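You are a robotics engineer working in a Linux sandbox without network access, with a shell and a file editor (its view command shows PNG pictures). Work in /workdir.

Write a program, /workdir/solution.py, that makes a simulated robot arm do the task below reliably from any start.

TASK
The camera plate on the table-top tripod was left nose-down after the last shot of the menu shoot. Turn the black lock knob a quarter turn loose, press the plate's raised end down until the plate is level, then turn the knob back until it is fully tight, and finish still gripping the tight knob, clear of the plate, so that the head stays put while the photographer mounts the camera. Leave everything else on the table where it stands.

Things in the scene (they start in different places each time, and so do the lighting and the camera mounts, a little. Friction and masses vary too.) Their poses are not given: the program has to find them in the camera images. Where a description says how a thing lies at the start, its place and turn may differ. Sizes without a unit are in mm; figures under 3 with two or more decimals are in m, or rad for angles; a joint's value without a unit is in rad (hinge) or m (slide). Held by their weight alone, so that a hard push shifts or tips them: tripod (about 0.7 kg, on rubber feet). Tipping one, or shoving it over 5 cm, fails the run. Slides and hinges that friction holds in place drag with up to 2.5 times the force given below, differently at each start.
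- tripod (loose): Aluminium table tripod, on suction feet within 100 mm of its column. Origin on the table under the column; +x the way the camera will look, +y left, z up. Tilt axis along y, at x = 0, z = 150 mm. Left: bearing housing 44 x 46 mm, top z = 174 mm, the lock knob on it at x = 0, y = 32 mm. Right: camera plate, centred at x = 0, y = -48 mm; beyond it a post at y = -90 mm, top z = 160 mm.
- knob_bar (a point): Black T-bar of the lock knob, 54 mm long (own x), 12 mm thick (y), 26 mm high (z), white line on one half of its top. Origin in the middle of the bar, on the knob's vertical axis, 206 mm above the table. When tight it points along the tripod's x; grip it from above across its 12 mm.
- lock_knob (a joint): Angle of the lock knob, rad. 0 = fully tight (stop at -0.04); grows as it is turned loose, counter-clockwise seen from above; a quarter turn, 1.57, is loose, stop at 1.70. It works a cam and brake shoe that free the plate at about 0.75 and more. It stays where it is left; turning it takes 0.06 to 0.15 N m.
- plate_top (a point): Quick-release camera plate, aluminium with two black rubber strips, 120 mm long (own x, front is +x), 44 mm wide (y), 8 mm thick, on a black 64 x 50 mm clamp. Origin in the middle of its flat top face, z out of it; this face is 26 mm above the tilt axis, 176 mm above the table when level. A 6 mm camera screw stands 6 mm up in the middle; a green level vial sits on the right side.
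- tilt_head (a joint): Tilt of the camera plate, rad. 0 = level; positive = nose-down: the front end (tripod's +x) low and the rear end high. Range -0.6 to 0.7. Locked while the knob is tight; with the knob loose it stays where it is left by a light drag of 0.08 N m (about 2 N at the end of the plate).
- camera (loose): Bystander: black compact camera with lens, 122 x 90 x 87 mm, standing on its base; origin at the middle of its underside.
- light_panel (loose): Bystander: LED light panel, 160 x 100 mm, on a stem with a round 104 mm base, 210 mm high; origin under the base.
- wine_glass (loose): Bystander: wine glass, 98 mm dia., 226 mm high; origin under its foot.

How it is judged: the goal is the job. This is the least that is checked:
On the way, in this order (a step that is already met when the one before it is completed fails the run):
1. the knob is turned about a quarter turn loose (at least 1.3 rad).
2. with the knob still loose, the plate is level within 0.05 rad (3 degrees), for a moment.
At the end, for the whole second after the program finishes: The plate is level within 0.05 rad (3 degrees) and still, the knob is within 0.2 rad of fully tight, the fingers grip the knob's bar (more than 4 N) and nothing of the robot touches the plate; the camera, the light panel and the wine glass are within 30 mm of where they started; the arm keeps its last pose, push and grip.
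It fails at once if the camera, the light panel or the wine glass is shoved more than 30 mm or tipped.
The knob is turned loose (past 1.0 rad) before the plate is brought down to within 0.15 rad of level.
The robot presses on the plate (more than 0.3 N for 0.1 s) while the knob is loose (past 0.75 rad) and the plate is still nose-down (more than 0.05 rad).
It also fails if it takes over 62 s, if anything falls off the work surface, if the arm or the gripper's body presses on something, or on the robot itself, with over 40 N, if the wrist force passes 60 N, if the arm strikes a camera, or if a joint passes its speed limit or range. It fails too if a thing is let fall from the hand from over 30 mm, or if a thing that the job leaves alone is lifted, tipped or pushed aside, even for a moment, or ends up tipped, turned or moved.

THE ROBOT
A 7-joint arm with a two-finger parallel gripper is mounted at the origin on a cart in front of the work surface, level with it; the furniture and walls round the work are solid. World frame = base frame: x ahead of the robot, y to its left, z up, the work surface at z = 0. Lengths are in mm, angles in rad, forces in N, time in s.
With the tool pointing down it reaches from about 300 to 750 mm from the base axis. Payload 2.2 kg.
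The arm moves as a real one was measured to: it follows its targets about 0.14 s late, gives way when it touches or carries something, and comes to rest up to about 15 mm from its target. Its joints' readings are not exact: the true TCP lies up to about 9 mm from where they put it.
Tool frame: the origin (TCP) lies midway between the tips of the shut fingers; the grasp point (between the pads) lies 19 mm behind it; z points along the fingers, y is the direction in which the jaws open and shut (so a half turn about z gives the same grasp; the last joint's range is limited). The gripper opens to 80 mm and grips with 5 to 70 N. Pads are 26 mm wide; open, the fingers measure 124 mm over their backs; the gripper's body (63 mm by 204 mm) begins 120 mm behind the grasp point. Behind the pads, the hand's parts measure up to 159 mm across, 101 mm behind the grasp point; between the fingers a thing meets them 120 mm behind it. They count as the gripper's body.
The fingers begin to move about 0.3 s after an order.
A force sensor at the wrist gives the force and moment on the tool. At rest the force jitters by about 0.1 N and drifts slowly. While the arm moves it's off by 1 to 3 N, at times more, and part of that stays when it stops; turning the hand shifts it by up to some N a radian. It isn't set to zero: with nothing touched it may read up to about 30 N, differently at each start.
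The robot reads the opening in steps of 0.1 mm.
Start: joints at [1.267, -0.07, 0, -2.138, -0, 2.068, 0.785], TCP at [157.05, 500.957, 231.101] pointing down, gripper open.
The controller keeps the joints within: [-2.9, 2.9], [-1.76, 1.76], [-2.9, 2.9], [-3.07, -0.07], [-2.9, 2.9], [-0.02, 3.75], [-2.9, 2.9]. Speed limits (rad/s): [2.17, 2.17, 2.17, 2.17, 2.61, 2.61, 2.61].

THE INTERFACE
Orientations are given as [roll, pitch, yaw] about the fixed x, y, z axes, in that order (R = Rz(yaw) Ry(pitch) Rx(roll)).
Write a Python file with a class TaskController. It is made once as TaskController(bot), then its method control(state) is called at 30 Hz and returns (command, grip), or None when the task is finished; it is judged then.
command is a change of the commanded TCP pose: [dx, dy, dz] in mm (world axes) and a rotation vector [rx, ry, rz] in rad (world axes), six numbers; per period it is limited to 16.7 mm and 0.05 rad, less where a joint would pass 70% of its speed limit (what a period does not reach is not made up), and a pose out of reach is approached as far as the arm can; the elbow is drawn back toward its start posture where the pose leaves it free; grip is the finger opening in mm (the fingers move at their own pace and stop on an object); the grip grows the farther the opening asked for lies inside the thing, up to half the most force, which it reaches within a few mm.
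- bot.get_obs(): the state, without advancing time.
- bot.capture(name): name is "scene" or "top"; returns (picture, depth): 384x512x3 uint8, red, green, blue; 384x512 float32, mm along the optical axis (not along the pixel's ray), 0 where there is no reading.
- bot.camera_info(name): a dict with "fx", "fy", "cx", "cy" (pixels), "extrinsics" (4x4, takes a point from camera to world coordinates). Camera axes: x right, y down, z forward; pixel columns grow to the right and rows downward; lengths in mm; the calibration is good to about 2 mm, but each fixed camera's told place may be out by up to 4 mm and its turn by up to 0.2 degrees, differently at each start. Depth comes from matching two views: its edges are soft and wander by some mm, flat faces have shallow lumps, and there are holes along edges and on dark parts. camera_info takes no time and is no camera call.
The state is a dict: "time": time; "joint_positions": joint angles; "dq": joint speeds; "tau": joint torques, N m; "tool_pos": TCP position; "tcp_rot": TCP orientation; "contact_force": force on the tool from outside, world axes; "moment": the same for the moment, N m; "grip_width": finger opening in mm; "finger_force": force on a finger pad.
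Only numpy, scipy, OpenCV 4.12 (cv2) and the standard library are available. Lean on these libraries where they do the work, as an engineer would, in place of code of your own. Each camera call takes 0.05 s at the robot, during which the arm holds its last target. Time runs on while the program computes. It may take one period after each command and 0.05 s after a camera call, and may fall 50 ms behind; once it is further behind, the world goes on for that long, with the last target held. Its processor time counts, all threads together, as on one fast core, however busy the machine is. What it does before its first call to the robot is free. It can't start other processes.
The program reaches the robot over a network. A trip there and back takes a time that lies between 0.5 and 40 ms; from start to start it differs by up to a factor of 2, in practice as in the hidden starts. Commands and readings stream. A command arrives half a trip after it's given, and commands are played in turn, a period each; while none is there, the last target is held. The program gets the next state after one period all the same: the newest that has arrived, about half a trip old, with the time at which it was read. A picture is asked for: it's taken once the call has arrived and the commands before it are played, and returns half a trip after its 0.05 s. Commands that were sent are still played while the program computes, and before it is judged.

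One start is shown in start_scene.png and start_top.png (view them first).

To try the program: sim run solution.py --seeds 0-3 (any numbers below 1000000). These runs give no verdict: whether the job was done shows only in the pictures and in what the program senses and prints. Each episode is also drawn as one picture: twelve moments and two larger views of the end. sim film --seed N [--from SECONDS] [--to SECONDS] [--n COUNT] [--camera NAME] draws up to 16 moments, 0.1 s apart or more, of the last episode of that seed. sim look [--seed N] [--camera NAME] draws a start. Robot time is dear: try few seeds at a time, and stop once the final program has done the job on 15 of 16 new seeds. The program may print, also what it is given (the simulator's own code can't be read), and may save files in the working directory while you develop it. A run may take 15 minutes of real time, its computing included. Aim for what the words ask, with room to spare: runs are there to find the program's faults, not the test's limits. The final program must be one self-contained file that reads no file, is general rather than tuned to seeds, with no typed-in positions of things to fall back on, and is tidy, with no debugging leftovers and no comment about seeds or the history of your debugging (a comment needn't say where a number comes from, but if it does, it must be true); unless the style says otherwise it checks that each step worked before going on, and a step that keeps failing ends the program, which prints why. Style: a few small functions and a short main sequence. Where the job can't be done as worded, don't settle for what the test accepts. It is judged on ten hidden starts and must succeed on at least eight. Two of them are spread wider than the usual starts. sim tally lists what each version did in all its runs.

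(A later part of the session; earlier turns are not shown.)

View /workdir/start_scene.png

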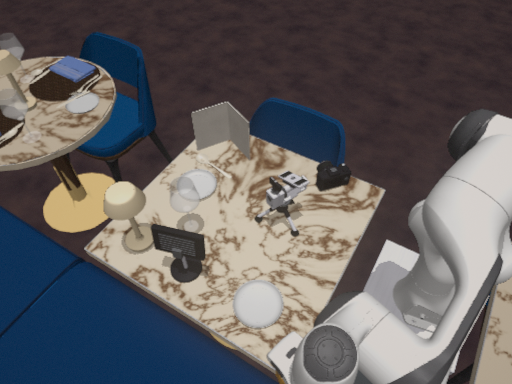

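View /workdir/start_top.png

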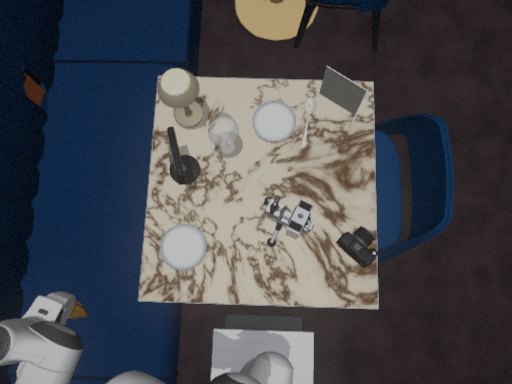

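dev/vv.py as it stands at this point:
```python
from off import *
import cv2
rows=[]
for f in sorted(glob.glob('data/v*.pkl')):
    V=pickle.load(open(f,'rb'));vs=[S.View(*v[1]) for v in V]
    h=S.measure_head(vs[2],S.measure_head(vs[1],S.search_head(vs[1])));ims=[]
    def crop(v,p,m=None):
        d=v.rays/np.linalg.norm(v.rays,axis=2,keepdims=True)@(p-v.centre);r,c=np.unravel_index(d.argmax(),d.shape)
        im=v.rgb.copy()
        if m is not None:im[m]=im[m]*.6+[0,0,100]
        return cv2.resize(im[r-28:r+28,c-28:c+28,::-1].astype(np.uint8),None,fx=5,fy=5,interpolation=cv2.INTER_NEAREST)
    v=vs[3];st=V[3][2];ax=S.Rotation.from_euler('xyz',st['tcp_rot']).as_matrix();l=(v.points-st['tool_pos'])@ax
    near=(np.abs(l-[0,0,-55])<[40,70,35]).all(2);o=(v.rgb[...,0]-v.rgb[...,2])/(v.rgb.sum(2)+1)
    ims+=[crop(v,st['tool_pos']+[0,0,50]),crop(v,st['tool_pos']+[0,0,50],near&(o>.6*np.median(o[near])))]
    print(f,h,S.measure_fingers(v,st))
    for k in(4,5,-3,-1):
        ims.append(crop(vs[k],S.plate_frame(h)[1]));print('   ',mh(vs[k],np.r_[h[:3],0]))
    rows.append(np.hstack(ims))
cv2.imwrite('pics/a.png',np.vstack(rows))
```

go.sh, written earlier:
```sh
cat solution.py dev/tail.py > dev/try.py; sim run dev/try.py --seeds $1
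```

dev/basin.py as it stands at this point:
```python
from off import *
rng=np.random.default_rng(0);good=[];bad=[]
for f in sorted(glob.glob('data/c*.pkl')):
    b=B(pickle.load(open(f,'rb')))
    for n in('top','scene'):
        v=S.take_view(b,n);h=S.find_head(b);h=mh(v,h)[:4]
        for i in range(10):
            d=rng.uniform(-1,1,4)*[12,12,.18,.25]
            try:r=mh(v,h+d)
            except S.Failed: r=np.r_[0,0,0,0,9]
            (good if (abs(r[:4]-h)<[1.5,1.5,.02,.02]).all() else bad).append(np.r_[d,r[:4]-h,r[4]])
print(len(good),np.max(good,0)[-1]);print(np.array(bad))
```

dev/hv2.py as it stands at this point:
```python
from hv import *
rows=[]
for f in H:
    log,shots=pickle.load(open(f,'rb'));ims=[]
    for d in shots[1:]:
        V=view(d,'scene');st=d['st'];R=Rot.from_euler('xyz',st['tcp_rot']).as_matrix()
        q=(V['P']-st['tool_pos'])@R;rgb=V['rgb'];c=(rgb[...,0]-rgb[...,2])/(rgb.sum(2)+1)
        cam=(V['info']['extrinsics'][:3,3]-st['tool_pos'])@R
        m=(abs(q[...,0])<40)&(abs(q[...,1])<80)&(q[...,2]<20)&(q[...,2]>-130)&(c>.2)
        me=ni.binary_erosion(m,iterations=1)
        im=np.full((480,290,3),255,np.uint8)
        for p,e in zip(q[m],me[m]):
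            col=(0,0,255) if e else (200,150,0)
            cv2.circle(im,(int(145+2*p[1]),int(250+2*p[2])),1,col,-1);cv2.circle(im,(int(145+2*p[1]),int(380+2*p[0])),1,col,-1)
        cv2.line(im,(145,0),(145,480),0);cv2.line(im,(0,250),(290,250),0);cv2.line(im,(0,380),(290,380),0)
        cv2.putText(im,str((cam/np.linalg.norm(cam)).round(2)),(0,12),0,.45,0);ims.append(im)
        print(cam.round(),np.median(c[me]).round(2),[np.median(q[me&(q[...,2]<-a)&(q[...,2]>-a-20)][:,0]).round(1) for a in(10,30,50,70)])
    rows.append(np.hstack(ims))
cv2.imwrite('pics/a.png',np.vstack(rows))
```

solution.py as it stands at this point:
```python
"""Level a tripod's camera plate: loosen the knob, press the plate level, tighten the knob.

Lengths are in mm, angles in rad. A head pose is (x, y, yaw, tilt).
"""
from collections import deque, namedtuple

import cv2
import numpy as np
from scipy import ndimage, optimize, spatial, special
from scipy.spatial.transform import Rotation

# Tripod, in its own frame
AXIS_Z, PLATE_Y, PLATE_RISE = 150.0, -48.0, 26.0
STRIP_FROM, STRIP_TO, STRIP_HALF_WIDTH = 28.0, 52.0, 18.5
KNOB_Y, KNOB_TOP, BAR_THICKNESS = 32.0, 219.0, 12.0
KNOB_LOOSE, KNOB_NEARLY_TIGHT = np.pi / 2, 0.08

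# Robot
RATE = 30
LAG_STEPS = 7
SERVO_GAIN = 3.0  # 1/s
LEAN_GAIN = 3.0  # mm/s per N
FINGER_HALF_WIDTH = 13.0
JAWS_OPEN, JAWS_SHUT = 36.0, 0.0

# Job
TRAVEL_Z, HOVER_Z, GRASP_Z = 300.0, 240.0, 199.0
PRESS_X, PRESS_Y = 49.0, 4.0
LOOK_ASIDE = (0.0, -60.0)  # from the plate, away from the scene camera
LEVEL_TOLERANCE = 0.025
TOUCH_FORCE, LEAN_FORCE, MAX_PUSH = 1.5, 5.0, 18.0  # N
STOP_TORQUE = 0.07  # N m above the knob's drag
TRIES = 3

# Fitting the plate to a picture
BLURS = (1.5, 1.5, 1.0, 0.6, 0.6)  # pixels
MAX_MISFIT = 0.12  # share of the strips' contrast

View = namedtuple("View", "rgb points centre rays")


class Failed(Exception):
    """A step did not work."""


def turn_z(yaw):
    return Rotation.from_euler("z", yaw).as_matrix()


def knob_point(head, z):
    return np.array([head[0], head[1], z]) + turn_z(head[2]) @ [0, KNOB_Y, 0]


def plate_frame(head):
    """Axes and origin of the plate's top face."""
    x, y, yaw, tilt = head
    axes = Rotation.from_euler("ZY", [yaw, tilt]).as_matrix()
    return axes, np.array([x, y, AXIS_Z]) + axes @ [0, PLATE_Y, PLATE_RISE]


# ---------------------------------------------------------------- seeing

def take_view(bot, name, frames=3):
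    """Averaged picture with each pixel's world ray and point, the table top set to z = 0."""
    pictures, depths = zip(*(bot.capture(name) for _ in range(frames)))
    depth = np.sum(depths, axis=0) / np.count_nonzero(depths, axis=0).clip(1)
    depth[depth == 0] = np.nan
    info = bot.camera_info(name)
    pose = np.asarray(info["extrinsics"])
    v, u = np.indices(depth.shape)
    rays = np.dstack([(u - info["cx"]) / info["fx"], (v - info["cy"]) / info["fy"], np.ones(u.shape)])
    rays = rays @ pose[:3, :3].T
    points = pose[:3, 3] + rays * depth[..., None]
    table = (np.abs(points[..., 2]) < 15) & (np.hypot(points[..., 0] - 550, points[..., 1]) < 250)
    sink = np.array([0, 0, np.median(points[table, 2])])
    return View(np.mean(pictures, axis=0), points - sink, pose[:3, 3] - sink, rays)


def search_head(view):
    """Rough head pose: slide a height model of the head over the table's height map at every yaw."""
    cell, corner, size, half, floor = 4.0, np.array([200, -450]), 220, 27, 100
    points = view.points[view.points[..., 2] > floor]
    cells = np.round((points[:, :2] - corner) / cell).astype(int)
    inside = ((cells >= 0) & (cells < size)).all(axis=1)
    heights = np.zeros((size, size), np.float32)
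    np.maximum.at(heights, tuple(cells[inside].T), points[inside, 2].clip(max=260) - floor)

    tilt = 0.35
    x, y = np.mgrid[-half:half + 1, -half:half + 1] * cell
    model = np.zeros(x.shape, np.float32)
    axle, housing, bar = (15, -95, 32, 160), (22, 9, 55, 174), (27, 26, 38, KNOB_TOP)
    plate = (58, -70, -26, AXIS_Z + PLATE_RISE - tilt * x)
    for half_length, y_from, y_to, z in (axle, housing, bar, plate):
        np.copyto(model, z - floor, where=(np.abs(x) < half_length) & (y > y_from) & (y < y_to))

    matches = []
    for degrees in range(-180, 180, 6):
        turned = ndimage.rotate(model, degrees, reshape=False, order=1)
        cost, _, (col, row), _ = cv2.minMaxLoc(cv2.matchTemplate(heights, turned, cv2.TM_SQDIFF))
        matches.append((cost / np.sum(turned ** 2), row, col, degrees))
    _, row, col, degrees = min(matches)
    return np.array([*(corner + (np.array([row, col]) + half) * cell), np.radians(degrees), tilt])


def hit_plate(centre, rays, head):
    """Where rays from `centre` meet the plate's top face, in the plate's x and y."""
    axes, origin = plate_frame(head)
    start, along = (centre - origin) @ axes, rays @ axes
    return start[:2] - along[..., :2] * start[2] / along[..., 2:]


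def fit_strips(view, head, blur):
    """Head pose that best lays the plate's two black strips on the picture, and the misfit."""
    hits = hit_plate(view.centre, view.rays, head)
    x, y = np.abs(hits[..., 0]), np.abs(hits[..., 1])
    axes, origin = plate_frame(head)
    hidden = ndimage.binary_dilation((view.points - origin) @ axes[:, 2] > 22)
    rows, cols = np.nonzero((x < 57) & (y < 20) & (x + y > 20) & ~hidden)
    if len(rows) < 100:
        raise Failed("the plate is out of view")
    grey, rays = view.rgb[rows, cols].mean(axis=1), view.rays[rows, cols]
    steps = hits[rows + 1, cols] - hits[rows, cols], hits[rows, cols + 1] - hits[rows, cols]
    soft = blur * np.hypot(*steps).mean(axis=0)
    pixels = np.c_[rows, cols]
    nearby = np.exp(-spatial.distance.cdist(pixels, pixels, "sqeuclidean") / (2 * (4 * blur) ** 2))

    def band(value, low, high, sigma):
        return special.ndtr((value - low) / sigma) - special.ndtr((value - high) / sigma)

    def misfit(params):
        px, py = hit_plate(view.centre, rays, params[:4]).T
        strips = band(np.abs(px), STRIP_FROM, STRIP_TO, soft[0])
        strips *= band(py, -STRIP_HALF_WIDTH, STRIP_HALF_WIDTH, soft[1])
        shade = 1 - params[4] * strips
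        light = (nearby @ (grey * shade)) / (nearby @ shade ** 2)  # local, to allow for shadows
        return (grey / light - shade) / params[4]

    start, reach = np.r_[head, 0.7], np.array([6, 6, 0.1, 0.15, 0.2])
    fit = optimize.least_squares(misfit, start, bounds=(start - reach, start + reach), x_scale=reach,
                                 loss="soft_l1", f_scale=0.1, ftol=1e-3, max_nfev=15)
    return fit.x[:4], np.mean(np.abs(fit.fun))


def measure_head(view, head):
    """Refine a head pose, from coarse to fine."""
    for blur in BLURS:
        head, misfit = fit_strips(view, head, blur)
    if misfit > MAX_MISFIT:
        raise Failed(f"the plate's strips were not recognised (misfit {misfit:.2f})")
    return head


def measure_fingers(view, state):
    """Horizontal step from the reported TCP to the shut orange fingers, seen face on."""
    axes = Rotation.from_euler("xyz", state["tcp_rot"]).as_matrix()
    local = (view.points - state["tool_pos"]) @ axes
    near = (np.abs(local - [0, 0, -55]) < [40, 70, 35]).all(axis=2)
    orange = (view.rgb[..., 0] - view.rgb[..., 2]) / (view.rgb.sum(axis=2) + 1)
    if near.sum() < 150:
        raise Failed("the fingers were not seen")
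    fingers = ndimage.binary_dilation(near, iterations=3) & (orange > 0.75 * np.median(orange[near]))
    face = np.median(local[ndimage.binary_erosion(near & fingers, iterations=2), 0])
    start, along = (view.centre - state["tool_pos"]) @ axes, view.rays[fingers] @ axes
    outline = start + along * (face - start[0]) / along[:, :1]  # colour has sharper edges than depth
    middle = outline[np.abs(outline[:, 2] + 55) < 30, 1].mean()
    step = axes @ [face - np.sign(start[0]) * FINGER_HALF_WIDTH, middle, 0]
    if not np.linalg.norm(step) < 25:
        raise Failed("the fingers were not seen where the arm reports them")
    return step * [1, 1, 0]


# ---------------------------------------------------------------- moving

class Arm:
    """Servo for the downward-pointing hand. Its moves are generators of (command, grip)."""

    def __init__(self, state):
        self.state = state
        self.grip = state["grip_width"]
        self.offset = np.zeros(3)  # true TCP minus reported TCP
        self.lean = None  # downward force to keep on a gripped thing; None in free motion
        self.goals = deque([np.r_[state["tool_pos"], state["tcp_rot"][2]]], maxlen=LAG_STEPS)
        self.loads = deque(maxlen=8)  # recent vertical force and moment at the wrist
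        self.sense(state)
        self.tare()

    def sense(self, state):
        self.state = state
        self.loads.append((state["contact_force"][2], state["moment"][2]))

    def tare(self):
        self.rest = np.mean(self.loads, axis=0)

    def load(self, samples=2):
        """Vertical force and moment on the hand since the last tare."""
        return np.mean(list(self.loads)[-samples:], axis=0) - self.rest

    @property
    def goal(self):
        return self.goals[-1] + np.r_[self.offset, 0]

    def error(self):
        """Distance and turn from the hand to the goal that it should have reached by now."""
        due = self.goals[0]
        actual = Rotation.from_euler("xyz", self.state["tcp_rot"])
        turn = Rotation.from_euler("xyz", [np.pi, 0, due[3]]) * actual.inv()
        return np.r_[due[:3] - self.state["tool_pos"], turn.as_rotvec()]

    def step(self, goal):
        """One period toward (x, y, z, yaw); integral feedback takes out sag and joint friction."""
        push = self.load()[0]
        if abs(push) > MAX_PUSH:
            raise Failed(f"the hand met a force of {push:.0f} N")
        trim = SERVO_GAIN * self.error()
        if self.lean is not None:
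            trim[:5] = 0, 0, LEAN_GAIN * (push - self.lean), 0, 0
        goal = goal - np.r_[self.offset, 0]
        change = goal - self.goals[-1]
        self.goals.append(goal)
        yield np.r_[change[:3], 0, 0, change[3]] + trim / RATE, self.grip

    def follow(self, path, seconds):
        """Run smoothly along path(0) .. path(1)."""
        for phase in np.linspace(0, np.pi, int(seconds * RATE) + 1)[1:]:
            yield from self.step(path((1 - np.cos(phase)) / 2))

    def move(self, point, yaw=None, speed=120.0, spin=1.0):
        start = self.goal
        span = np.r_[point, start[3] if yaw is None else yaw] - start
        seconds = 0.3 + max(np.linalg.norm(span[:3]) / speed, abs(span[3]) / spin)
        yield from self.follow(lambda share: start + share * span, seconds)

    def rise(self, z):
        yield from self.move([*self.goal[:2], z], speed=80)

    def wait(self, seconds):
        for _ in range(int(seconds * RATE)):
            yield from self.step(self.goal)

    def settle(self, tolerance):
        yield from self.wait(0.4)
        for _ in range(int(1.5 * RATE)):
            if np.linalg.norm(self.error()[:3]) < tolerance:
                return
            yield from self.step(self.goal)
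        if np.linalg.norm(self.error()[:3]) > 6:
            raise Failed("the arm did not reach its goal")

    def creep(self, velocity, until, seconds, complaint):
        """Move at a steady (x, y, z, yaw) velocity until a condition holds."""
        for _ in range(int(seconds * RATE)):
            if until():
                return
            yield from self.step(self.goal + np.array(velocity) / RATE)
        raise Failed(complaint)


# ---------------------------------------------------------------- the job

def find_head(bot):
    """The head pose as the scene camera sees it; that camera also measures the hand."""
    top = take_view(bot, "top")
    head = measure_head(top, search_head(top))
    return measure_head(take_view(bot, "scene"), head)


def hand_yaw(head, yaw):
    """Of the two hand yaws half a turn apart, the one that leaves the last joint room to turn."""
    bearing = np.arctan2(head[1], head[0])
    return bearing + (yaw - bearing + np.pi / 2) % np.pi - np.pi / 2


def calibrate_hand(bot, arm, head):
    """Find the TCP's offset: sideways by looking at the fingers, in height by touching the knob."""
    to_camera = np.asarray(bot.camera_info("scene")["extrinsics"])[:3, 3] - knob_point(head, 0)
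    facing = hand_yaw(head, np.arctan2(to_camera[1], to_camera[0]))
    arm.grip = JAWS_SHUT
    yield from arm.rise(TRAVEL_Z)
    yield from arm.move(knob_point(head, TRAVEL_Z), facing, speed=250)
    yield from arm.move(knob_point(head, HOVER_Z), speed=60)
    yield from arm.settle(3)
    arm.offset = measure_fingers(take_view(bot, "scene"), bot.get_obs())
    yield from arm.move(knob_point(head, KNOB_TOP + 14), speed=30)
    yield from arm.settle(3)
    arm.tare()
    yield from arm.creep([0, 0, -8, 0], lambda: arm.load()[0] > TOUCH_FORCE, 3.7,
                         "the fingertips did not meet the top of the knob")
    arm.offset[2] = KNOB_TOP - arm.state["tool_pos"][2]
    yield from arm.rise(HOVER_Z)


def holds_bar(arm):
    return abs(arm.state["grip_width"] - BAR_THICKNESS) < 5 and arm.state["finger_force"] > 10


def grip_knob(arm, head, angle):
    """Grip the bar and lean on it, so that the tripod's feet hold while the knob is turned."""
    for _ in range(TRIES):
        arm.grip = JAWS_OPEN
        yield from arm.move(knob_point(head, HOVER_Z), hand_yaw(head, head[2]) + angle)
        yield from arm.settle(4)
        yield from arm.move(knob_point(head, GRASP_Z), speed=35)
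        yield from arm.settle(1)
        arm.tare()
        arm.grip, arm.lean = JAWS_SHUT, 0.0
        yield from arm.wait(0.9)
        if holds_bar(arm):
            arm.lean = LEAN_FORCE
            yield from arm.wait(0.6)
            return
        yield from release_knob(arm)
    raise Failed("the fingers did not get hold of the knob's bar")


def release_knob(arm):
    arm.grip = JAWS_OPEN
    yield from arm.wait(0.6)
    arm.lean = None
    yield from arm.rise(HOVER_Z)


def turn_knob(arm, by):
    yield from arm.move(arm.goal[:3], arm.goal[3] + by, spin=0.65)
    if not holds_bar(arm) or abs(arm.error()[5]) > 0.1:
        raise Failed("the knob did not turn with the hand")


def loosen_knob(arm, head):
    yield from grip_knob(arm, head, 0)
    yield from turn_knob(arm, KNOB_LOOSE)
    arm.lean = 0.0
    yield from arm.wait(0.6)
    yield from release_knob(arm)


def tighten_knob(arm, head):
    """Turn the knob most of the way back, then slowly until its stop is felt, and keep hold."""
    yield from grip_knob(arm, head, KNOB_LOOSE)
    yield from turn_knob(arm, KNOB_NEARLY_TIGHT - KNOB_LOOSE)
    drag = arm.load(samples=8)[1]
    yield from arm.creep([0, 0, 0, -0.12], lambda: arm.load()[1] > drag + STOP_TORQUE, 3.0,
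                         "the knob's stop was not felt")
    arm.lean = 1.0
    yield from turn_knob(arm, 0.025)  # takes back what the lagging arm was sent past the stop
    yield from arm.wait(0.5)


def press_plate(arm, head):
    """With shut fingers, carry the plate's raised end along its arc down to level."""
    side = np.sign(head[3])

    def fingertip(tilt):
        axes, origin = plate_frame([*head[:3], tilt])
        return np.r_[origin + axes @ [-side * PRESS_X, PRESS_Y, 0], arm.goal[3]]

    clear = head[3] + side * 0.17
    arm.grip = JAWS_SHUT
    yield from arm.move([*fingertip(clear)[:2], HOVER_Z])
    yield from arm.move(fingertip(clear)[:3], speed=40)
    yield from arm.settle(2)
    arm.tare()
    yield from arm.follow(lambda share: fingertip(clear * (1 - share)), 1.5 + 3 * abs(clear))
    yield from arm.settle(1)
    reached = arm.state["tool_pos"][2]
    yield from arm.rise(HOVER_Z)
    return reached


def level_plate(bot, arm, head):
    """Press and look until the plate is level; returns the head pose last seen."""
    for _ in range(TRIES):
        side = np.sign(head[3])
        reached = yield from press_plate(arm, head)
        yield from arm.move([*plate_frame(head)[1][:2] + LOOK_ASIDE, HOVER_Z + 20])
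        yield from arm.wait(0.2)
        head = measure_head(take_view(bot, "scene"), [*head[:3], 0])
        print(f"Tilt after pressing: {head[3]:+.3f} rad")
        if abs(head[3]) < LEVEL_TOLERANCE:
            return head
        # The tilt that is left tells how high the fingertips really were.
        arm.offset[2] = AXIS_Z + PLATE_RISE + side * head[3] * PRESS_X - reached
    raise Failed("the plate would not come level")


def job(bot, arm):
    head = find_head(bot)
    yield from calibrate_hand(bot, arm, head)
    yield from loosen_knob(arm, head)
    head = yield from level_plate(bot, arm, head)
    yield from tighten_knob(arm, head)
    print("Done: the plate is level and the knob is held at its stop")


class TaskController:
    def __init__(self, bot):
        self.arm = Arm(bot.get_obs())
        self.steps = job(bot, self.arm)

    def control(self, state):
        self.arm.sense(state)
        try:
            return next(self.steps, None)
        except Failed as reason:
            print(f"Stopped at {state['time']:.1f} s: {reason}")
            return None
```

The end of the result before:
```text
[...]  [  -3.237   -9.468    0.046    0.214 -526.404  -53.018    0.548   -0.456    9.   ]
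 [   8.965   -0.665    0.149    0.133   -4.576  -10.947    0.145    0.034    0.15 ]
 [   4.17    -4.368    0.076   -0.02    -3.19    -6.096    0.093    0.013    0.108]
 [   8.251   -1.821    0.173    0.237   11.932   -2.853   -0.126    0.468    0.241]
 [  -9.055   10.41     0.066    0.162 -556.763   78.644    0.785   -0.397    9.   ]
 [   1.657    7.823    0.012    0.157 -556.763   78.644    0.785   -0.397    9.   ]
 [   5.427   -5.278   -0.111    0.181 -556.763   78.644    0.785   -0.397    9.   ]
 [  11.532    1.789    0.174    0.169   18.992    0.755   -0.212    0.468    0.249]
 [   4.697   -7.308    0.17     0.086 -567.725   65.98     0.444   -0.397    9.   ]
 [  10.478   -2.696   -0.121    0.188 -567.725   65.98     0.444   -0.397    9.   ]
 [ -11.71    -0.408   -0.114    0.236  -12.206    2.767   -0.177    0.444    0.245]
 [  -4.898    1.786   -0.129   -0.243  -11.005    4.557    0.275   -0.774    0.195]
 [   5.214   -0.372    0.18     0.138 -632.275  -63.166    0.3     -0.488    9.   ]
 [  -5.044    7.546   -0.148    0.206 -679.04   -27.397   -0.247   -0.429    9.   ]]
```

```bash
cd /workdir; python3 - <<'E'
s=open('solution.py').read()
a=s.index("    hidden = ndimage");b=s.index("    grey, rays =")
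s=s[:a]+'''    on_plate = (x < 57) & (y < 20) & (x + y > 20)  # without the screw
    in_front = ndimage.binary_dilation((view.points - origin) @ axes[:, 2] > 28)
    rows, cols = np.nonzero(on_plate & ~in_front)
    if len(rows) < max(100, 0.8 * on_plate.sum()):
        return head, np.inf
'''+s[b:]
a=s.index("def measure_head");b=s.index("def measure_fingers")
s=s[:a]+'''def measure_head(view, guess):
    """Refine a head pose from coarse to fine, starting at several places around the guess."""
    fits = []
    for dx, dy in (0, 0), (7, 0), (-7, 0), (0, 7), (0, -7):
        head = np.add(guess, [dx, dy, 0, 0])
        for blur in BLURS:
            head, misfit = fit_strips(view, head, blur)
        fits.append((misfit, head))
    misfit, head = min(fits, key=lambda fit: fit[0])
    if misfit > MAX_MISFIT:
        raise Failed(f"the plate is hidden or was not recognised (misfit {misfit:.2f})")
    return head


'''+s[b:]
open('solution.py','w').write(s)
E
sed -i 's/try:r=mh(v,h+d)/try:r=np.r_[S.measure_head(v,h+d),0]/' dev/basin.py; time python3 dev/basin.py; python3 dev/vv.py | head -15; sh dev/go.sh 10-13 | grep -v drawn
```

```text
198 0.0
[[   5.427   -5.278   -0.111    0.181 -556.763   78.644    0.785   -0.397    9.   ]
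 [  10.478   -2.696   -0.121    0.188 -567.725   65.98     0.444   -0.397    9.   ]]
data/v497_88.pkl [503.453  89.92    0.505   0.462] [1.514 3.175 0.   ]
    [503.135  90.527   0.487  -0.077   0.053]
    [502.955  90.366   0.497   0.005   0.068]
    [502.955  90.366   0.497   0.005   0.068]
    [502.959  90.673   0.493   0.006   0.038]
data/v592_127.pkl [588.244 129.303  -0.513   0.321] [-6.433  6.805  0.   ]
    [588.312 129.141  -0.514   0.097   0.067]
    [588.528 129.073  -0.518   0.001   0.066]
    [588.528 129.073  -0.518   0.001   0.066]
    [587.666 129.607  -0.508   0.009   0.048]
data/v599_-144.pkl [ 601.467 -143.154    0.218    0.26 ] [3.573 2.949 0.   ]
    [ 601.124 -143.089    0.23    -0.085    0.083]
    [ 601.853 -143.034    0.213    0.025    0.053]
    [ 601.964 -143.061    0.214    0.021    0.071]
    [ 600.451 -143.113    0.227    0.018    0.051]
seed 10: ran (47.59 s, 2.35 s of it while the program computed)
  peaks (forces smoothed over 0.04 s; joint_speed as a share of its limit): {'wrist_N': 6.41, 'joint_speed': 0.4}
  printed:
    h0 [573.887 -64.938  -0.32    0.382]
    Tilt after pressing: +0.006 rad
    Done: the plate is level and the knob is held at its stop
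    done at 39.8 ff 35.2 w 9.898 off [-2.59   8.507 -3.061]
    CHECK moved [-1.04   0.976 -0.01 ] tilt top 0.027 scene 0.017
    tag 573_-64
seed 11: ran (47.38 s, 2.39 s of it while the program computed)
  peaks (forces smoothed over 0.04 s; joint_speed as a share of its limit): {'wrist_N': 8.36, 'joint_speed': 0.4}
  printed:
    h0 [603.274  46.364  -0.512   0.285]
    Tilt after pressing: +0.013 rad
    Done: the plate is level and the knob is held at its stop
    done at 39.3 ff 35.0 w 9.898 off [-4.789  2.946 -3.415]
    CHECK moved [-0.318  1.124  0.002] tilt top 0.017 scene 0.014
    tag 603_46
seed 12: ran (56.5 s, 3.1 s of it while the program computed)
  peaks (forces smoothed over 0.04 s; joint_speed as a share of its limit): {'wrist_N': 8.62, 'joint_speed': 0.35}
  printed:
    h0 [553.599 146.102  -0.512   0.335]
    Tilt after pressing: +0.026 rad
    Tilt after pressing: +0.006 rad
    Done: the plate is level and the knob is held at its stop
    done at 48.1 ff 35.7 w 9.898 off [-3.294  3.347 -2.717]
    CHECK moved [-0.97   0.323  0.003] tilt top 0.010 scene -0.003
    tag 553_146
seed 13: ran (48.63 s, 2.4 s of it while the program computed)
  peaks (forces smoothed over 0.04 s; joint_speed as a share of its limit): {'wrist_N': 6.02, 'joint_speed': 0.43}
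  printed:
    h0 [487.115  91.751   0.023   0.251]
    Tilt after pressing: +0.015 rad
    Done: the plate is level and the knob is held at its stop
    done at 40.6 ff 35.7 w 9.898 off [-3.857  2.112 -2.624]
    CHECK moved [-0.455  1.082 -0.014] tilt top 0.030 scene 0.007
    tag 487_91
4 run

real	1m20.291s
user	1m20.352s
sys	0m0.293s
```

```bash
cd /workdir; python3 - <<'E'
s=open('solution.py').read()
s=s.replace('arm.offset[2] = KNOB_TOP - arm.state','arm.offset[2] = KNOB_TOP + PRESS_ALLOWANCE - arm.state')
s=s.replace("PRESS_X, PRESS_Y = 49.0, 4.0\n","PRESS_X, PRESS_Y = 49.0, 4.0  # where the plate is pressed, in its own frame\nPRESS_ALLOWANCE = 0.5  # the pressed plate comes to rest a little above the fingertips' goal\n")
s=s.replace('"""With shut fingers, carry the plate\'s raised end along its arc down to level."""','"""Carry the plate\'s raised end along its arc down to level; returns the reported TCP height there."""')
s=s.replace("LAG_STEPS = 7\n","LAG_STEPS = 7  # goals kept, the oldest being the one the lagging arm has reached\n")
s=s.replace("def knob_point(head, z):\n",'def knob_point(head, z):\n    """The point at height z on the knob\'s axis."""\n')
open('solution.py','w').write(s)
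E
sed -n 1,165p solution.py; sim run solution.py --seeds 100-107 | grep -v -e '^  printed'
```

```text
"""Level a tripod's camera plate: loosen the knob, press the plate level, tighten the knob.

Lengths are in mm, angles in rad. A head pose is (x, y, yaw, tilt).
"""
from collections import deque, namedtuple

import cv2
import numpy as np
from scipy import ndimage, optimize, spatial, special
from scipy.spatial.transform import Rotation

# Tripod, in its own frame
AXIS_Z, PLATE_Y, PLATE_RISE = 150.0, -48.0, 26.0
STRIP_FROM, STRIP_TO, STRIP_HALF_WIDTH = 28.0, 52.0, 18.5
KNOB_Y, KNOB_TOP, BAR_THICKNESS = 32.0, 219.0, 12.0
KNOB_LOOSE, KNOB_NEARLY_TIGHT = np.pi / 2, 0.08

# Robot
RATE = 30
LAG_STEPS = 7  # goals kept, the oldest being the one the lagging arm has reached
SERVO_GAIN = 3.0  # 1/s
LEAN_GAIN = 3.0  # mm/s per N
FINGER_HALF_WIDTH = 13.0
JAWS_OPEN, JAWS_SHUT = 36.0, 0.0

# Job
TRAVEL_Z, HOVER_Z, GRASP_Z = 300.0, 240.0, 199.0
PRESS_X, PRESS_Y = 49.0, 4.0  # where the plate is pressed, in its own frame
PRESS_ALLOWANCE = 0.5  # the pressed plate comes to rest a little above the fingertips' goal
LOOK_ASIDE = (0.0, -60.0)  # from the plate, away from the scene camera
LEVEL_TOLERANCE = 0.025
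TOUCH_FORCE, LEAN_FORCE, MAX_PUSH = 1.5, 5.0, 18.0  # N
STOP_TORQUE = 0.07  # N m above the knob's drag
TRIES = 3

# Fitting the plate to a picture
BLURS = (1.5, 1.5, 1.0, 0.6, 0.6)  # pixels
MAX_MISFIT = 0.12  # share of the strips' contrast

View = namedtuple("View", "rgb points centre rays")


class Failed(Exception):
    """A step did not work."""


def turn_z(yaw):
    return Rotation.from_euler("z", yaw).as_matrix()


def knob_point(head, z):
    """The point at height z on the knob's axis."""
    return np.array([head[0], head[1], z]) + turn_z(head[2]) @ [0, KNOB_Y, 0]


def plate_frame(head):
    """Axes and origin of the plate's top face."""
    x, y, yaw, tilt = head
    axes = Rotation.from_euler("ZY", [yaw, tilt]).as_matrix()
    return axes, np.array([x, y, AXIS_Z]) + axes @ [0, PLATE_Y, PLATE_RISE]


# ---------------------------------------------------------------- seeing

def take_view(bot, name, frames=3):
    """Averaged picture with each pixel's world ray and point, the table top set to z = 0."""
    pictures, depths = zip(*(bot.capture(name) for _ in range(frames)))
    depth = np.sum(depths, axis=0) / np.count_nonzero(depths, axis=0).clip(1)
    depth[depth == 0] = np.nan
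    info = bot.camera_info(name)
    pose = np.asarray(info["extrinsics"])
    v, u = np.indices(depth.shape)
    rays = np.dstack([(u - info["cx"]) / info["fx"], (v - info["cy"]) / info["fy"], np.ones(u.shape)])
    rays = rays @ pose[:3, :3].T
    points = pose[:3, 3] + rays * depth[..., None]
    table = (np.abs(points[..., 2]) < 15) & (np.hypot(points[..., 0] - 550, points[..., 1]) < 250)
    sink = np.array([0, 0, np.median(points[table, 2])])
    return View(np.mean(pictures, axis=0), points - sink, pose[:3, 3] - sink, rays)


def search_head(view):
    """Rough head pose: slide a height model of the head over the table's height map at every yaw."""
    cell, corner, size, half, floor = 4.0, np.array([200, -450]), 220, 27, 100
    points = view.points[view.points[..., 2] > floor]
    cells = np.round((points[:, :2] - corner) / cell).astype(int)
    inside = ((cells >= 0) & (cells < size)).all(axis=1)
    heights = np.zeros((size, size), np.float32)
    np.maximum.at(heights, tuple(cells[inside].T), points[inside, 2].clip(max=260) - floor)

    tilt = 0.35
    x, y = np.mgrid[-half:half + 1, -half:half + 1] * cell
    model = np.zeros(x.shape, np.float32)
    axle, housing, bar = (15, -95, 32, 160), (22, 9, 55, 174), (27, 26, 38, KNOB_TOP)
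    plate = (58, -70, -26, AXIS_Z + PLATE_RISE - tilt * x)
    for half_length, y_from, y_to, z in (axle, housing, bar, plate):
        np.copyto(model, z - floor, where=(np.abs(x) < half_length) & (y > y_from) & (y < y_to))

    matches = []
    for degrees in range(-180, 180, 6):
        turned = ndimage.rotate(model, degrees, reshape=False, order=1)
        cost, _, (col, row), _ = cv2.minMaxLoc(cv2.matchTemplate(heights, turned, cv2.TM_SQDIFF))
        matches.append((cost / np.sum(turned ** 2), row, col, degrees))
    _, row, col, degrees = min(matches)
    return np.array([*(corner + (np.array([row, col]) + half) * cell), np.radians(degrees), tilt])


def hit_plate(centre, rays, head):
    """Where rays from `centre` meet the plate's top face, in the plate's x and y."""
    axes, origin = plate_frame(head)
    start, along = (centre - origin) @ axes, rays @ axes
    return start[:2] - along[..., :2] * start[2] / along[..., 2:]


def fit_strips(view, head, blur):
    """Head pose that best lays the plate's two black strips on the picture, and the misfit."""
    hits = hit_plate(view.centre, view.rays, head)
    x, y = np.abs(hits[..., 0]), np.abs(hits[..., 1])
    axes, origin = plate_frame(head)
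    on_plate = (x < 57) & (y < 20) & (x + y > 20)  # without the screw
    in_front = ndimage.binary_dilation((view.points - origin) @ axes[:, 2] > 28)
    rows, cols = np.nonzero(on_plate & ~in_front)
    if len(rows) < max(100, 0.8 * on_plate.sum()):
        return head, np.inf
    grey, rays = view.rgb[rows, cols].mean(axis=1), view.rays[rows, cols]
    steps = hits[rows + 1, cols] - hits[rows, cols], hits[rows, cols + 1] - hits[rows, cols]
    soft = blur * np.hypot(*steps).mean(axis=0)
    pixels = np.c_[rows, cols]
    nearby = np.exp(-spatial.distance.cdist(pixels, pixels, "sqeuclidean") / (2 * (4 * blur) ** 2))

    def band(value, low, high, sigma):
        return special.ndtr((value - low) / sigma) - special.ndtr((value - high) / sigma)

    def misfit(params):
        px, py = hit_plate(view.centre, rays, params[:4]).T
        strips = band(np.abs(px), STRIP_FROM, STRIP_TO, soft[0])
        strips *= band(py, -STRIP_HALF_WIDTH, STRIP_HALF_WIDTH, soft[1])
        shade = 1 - params[4] * strips
        light = (nearby @ (grey * shade)) / (nearby @ shade ** 2)  # local, to allow for shadows
        return (grey / light - shade) / params[4]

    start, reach = np.r_[head, 0.7], np.array([6, 6, 0.1, 0.15, 0.2])
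    fit = optimize.least_squares(misfit, start, bounds=(start - reach, start + reach), x_scale=reach,
                                 loss="soft_l1", f_scale=0.1, ftol=1e-3, max_nfev=15)
    return fit.x[:4], np.mean(np.abs(fit.fun))


def measure_head(view, guess):
    """Refine a head pose from coarse to fine, starting at several places around the guess."""
    fits = []
    for dx, dy in (0, 0), (7, 0), (-7, 0), (0, 7), (0, -7):
        head = np.add(guess, [dx, dy, 0, 0])
        for blur in BLURS:
            head, misfit = fit_strips(view, head, blur)
        fits.append((misfit, head))
    misfit, head = min(fits, key=lambda fit: fit[0])
    if misfit > MAX_MISFIT:
        raise Failed(f"the plate is hidden or was not recognised (misfit {misfit:.2f})")
    return head


def measure_fingers(view, state):
    """Horizontal step from the reported TCP to the shut orange fingers, seen face on."""
    axes = Rotation.from_euler("xyz", state["tcp_rot"]).as_matrix()
    local = (view.points - state["tool_pos"]) @ axes
    near = (np.abs(local - [0, 0, -55]) < [40, 70, 35]).all(axis=2)
seed 100: ran (40.31 s, 1.02 s of it while the program computed)
  peaks (forces smoothed over 0.04 s; joint_speed as a share of its limit): {'wrist_N': 8.46, 'joint_speed': 0.34}
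    Tilt after pressing: +0.010 rad
    Done: the plate is level and the knob is held at its stop
seed 101: ran (41.68 s, 1.06 s of it while the program computed)
  peaks (forces smoothed over 0.04 s; joint_speed as a share of its limit): {'wrist_N': 6.37, 'joint_speed': 0.4}
    Tilt after pressing: -0.008 rad
    Done: the plate is level and the knob is held at its stop
seed 102: ran (42.33 s, 1.07 s of it while the program computed)
  peaks (forces smoothed over 0.04 s; joint_speed as a share of its limit): {'wrist_N': 6.74, 'joint_speed': 0.41}
    Tilt after pressing: -0.002 rad
    Done: the plate is level and the knob is held at its stop
seed 103: ran (42.14 s, 1.1 s of it while the program computed)
  peaks (forces smoothed over 0.04 s; joint_speed as a share of its limit): {'wrist_N': 10.82, 'joint_speed': 0.49}
    Tilt after pressing: -0.020 rad
    Done: the plate is level and the knob is held at its stop
seed 104: ran (40.27 s, 1.08 s of it while the program computed)
  peaks (forces smoothed over 0.04 s; joint_speed as a share of its limit): {'wrist_N': 7.78, 'joint_speed': 0.34}
    Tilt after pressing: +0.007 rad
    Done: the plate is level and the knob is held at its stop
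seed 105: ran (41.33 s, 1.05 s of it while the program computed)
  peaks (forces smoothed over 0.04 s; joint_speed as a share of its limit): {'wrist_N': 5.76, 'joint_speed': 0.37}
    Tilt after pressing: -0.001 rad
    Done: the plate is level and the knob is held at its stop
seed 106: ran (40.88 s, 1.09 s of it while the program computed)
  peaks (forces smoothed over 0.04 s; joint_speed as a share of its limit): {'wrist_N': 5.84, 'joint_speed': 0.38}
    Tilt after pressing: -0.002 rad
    Done: the plate is level and the knob is held at its stop
seed 107: ran (40.53 s, 1.07 s of it while the program computed)
  peaks (forces smoothed over 0.04 s; joint_speed as a share of its limit): {'wrist_N': 5.51, 'joint_speed': 0.42}
    Tilt after pressing: +0.000 rad
    Done: the plate is level and the knob is held at its stop
seed 100 drawn, picture: /workdir/pics/film_36_100.png
seed 101 drawn, picture: /workdir/pics/film_36_101.png
seed 102 drawn, picture: /workdir/pics/film_36_102.png
seed 103 drawn, picture: /workdir/pics/film_36_103.png
seed 104 drawn, picture: /workdir/pics/film_36_104.png
seed 105 drawn, picture: /workdir/pics/film_36_105.png
seed 106 drawn, picture: /workdir/pics/film_36_106.png
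seed 107 drawn, picture: /workdir/pics/film_36_107.png
8 run
```

```bash
cd /workdir; sim run solution.py --seeds 108-115 | grep -v -e '^  printed' -e drawn; sim tally | tail -12; python3 - <<'E'
import cv2,glob,numpy as np
fs=sorted(glob.glob('pics/film_*_1[01][0-9].png'),key=lambda f:f[-7:]);T=[]
for f in fs:
    im=cv2.imread(f);c=cv2.resize(im[760:1030,740:1060],None,fx=1.35,fy=1.35,interpolation=cv2.INTER_CUBIC);cv2.putText(c,f[-7:-4],(5,20),0,.7,(0,255,255),2);T.append(c)
cv2.imwrite('pics/a.png',np.vstack([np.hstack(T[i:i+4]) for i in range(0,16,4)]))
E
```

View /workdir/pics/a.png

View /workdir/pics/film_36_103.png

```text
seed 108: ran (40.71 s, 0.99 s of it while the program computed)
  peaks (forces smoothed over 0.04 s; joint_speed as a share of its limit): {'wrist_N': 5.86, 'joint_speed': 0.45}
    Tilt after pressing: -0.000 rad
    Done: the plate is level and the knob is held at its stop
seed 109: ran (39.93 s, 1.06 s of it while the program computed)
  peaks (forces smoothed over 0.04 s; joint_speed as a share of its limit): {'wrist_N': 6.56, 'joint_speed': 0.38}
    Tilt after pressing: +0.008 rad
    Done: the plate is level and the knob is held at its stop
seed 110: ran (41.47 s, 1.11 s of it while the program computed)
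  peaks (forces smoothed over 0.04 s; joint_speed as a share of its limit): {'wrist_N': 5.89, 'joint_speed': 0.47}
    Tilt after pressing: -0.021 rad
    Done: the plate is level and the knob is held at its stop
seed 111: ran (40.61 s, 1.01 s of it while the program computed)
  peaks (forces smoothed over 0.04 s; joint_speed as a share of its limit): {'wrist_N': 5.96, 'joint_speed': 0.43}
    Tilt after pressing: -0.002 rad
    Done: the plate is level and the knob is held at its stop
seed 112: ran (39.85 s, 1.07 s of it while the program computed)
  peaks (forces smoothed over 0.04 s; joint_speed as a share of its limit): {'wrist_N': 5.79, 'joint_speed': 0.35}
    Tilt after pressing: +0.015 rad
    Done: the plate is level and the knob is held at its stop
seed 113: ran (42.63 s, 1.07 s of it while the program computed)
  peaks (forces smoothed over 0.04 s; joint_speed as a share of its limit): {'wrist_N': 5.54, 'joint_speed': 0.47}
    Tilt after pressing: -0.008 rad
    Done: the plate is level and the knob is held at its stop
seed 114: ran (41.03 s, 1.02 s of it while the program computed)
  peaks (forces smoothed over 0.04 s; joint_speed as a share of its limit): {'wrist_N': 5.78, 'joint_speed': 0.45}
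    Tilt after pressing: -0.001 rad
    Done: the plate is level and the knob is held at its stop
seed 115: ran (40.43 s, 1.03 s of it while the program computed)
  peaks (forces smoothed over 0.04 s; joint_speed as a share of its limit): {'wrist_N': 5.57, 'joint_speed': 0.46}
    Tilt after pressing: -0.001 rad
    Done: the plate is level and the knob is held at its stop
8 run
version 1, dev/cap.py: 10 runs, on seeds 0-9; peak wrist force 0 N, highest fall 0 mm, largest shift of a thing to be left alone 0 mm
version 2, dev/hover.py: 3 runs, on seeds 0-2; peak wrist force 1 N, highest fall 0 mm, largest shift of a thing to be left alone 0 mm
version 3, dev/try.py: 2 runs, on seeds 0-1; peak wrist force 7 N, highest fall 0 mm, largest shift of a thing to be left alone 0 mm
version 4, dev/try.py: 4 runs, on seeds 0,2-4; peak wrist force 9 N, highest fall 0 mm, largest shift of a thing to be left alone 0 mm
version 5, dev/try.py: 5 runs, on seeds 3,6-9; peak wrist force 8 N, highest fall 0 mm, largest shift of a thing to be left alone 0 mm
version 6, dev/try.py: 4 runs, on seeds 10-13; peak wrist force 9 N, highest fall 0 mm, largest shift of a thing to be left alone 0 mm
version 7, solution.py as it stands: 16 runs, on seeds 100-115; peak wrist force 11 N, highest fall 0 mm, largest shift of a thing to be left alone 0 mm
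```

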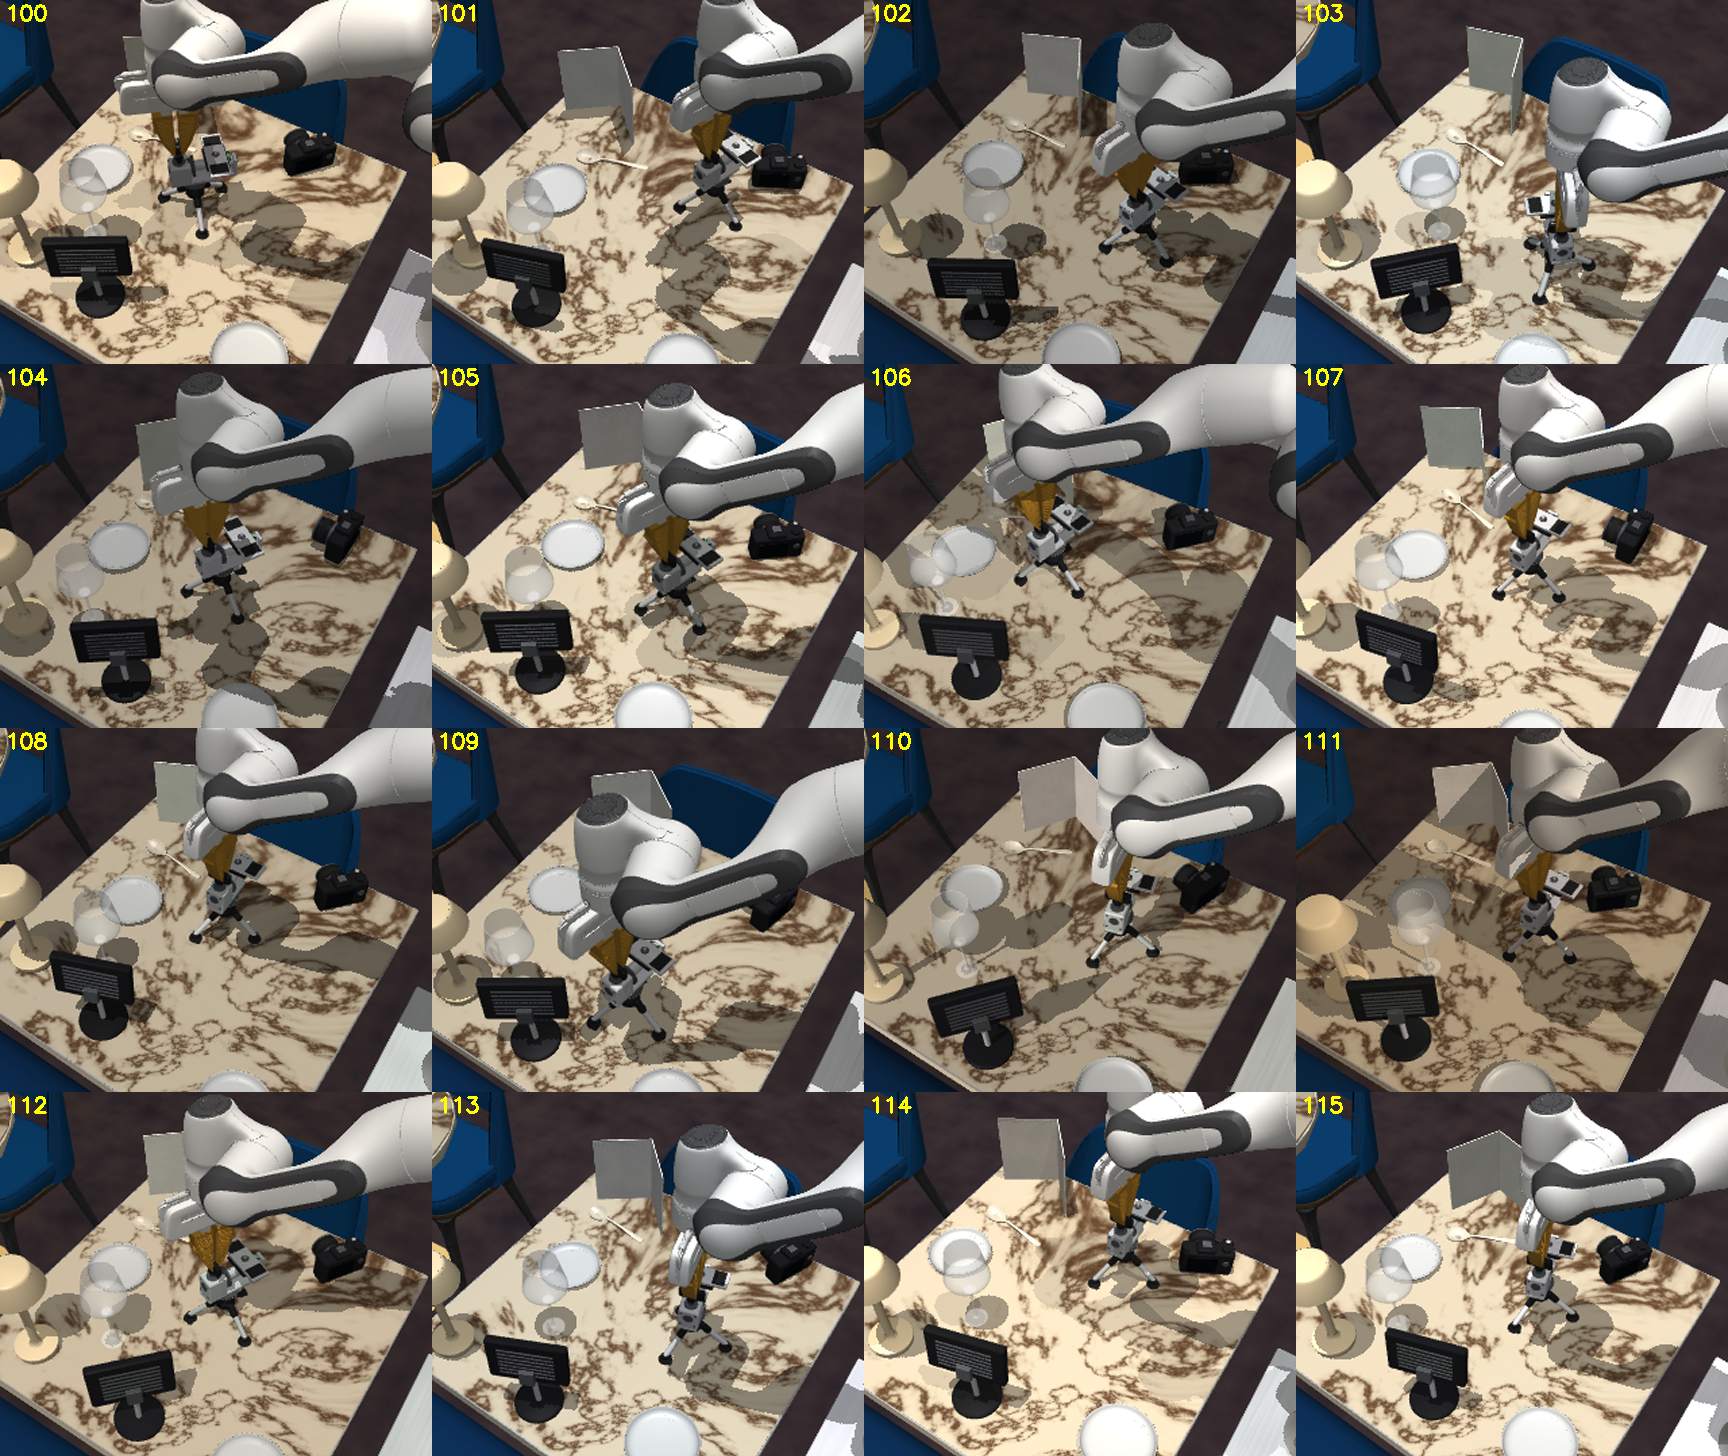

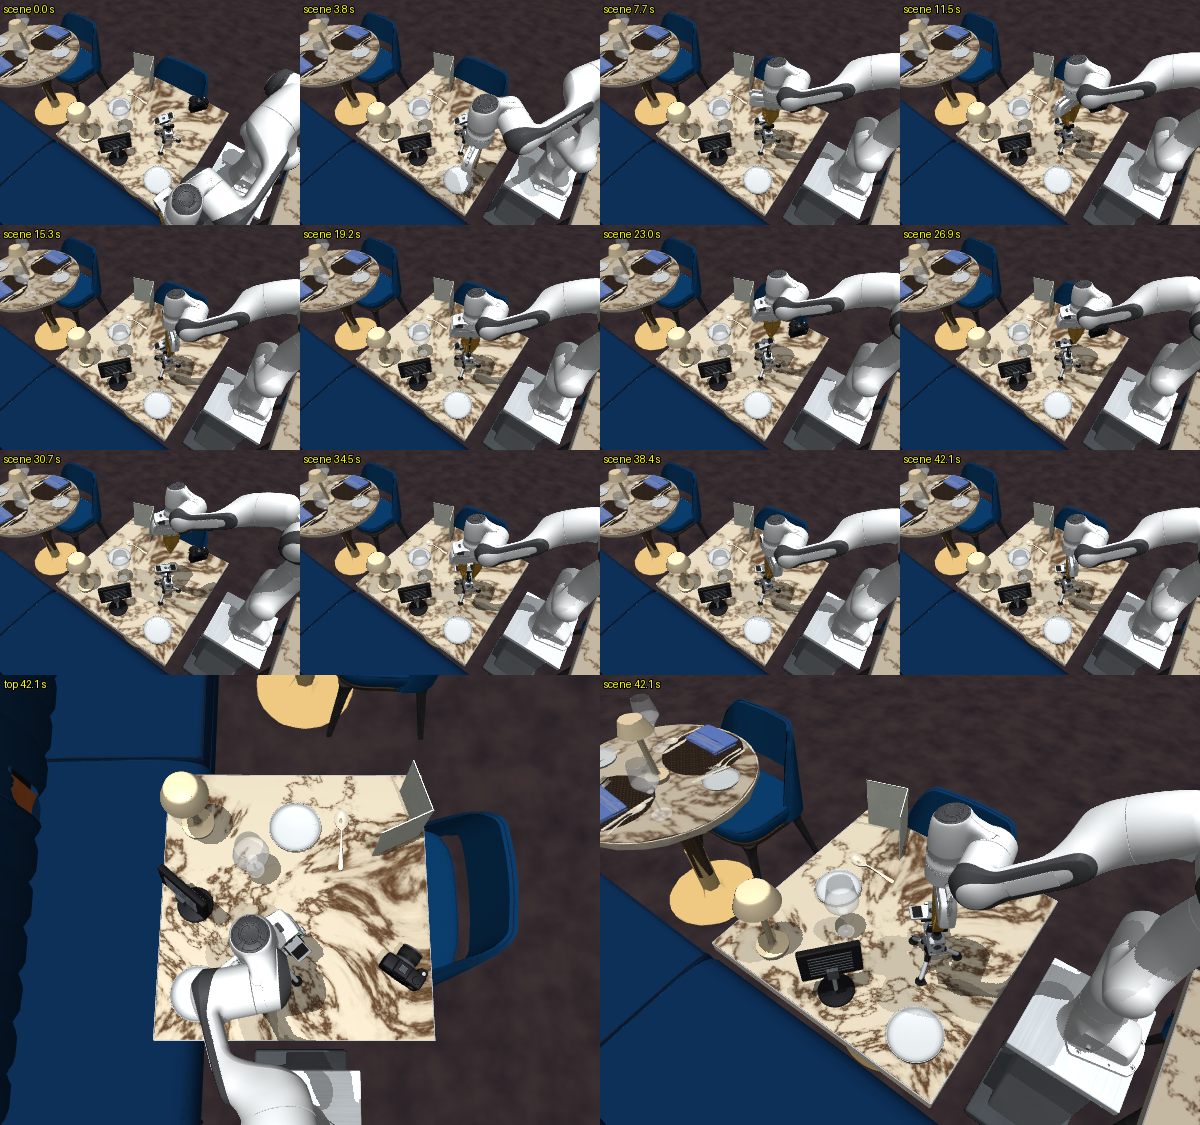

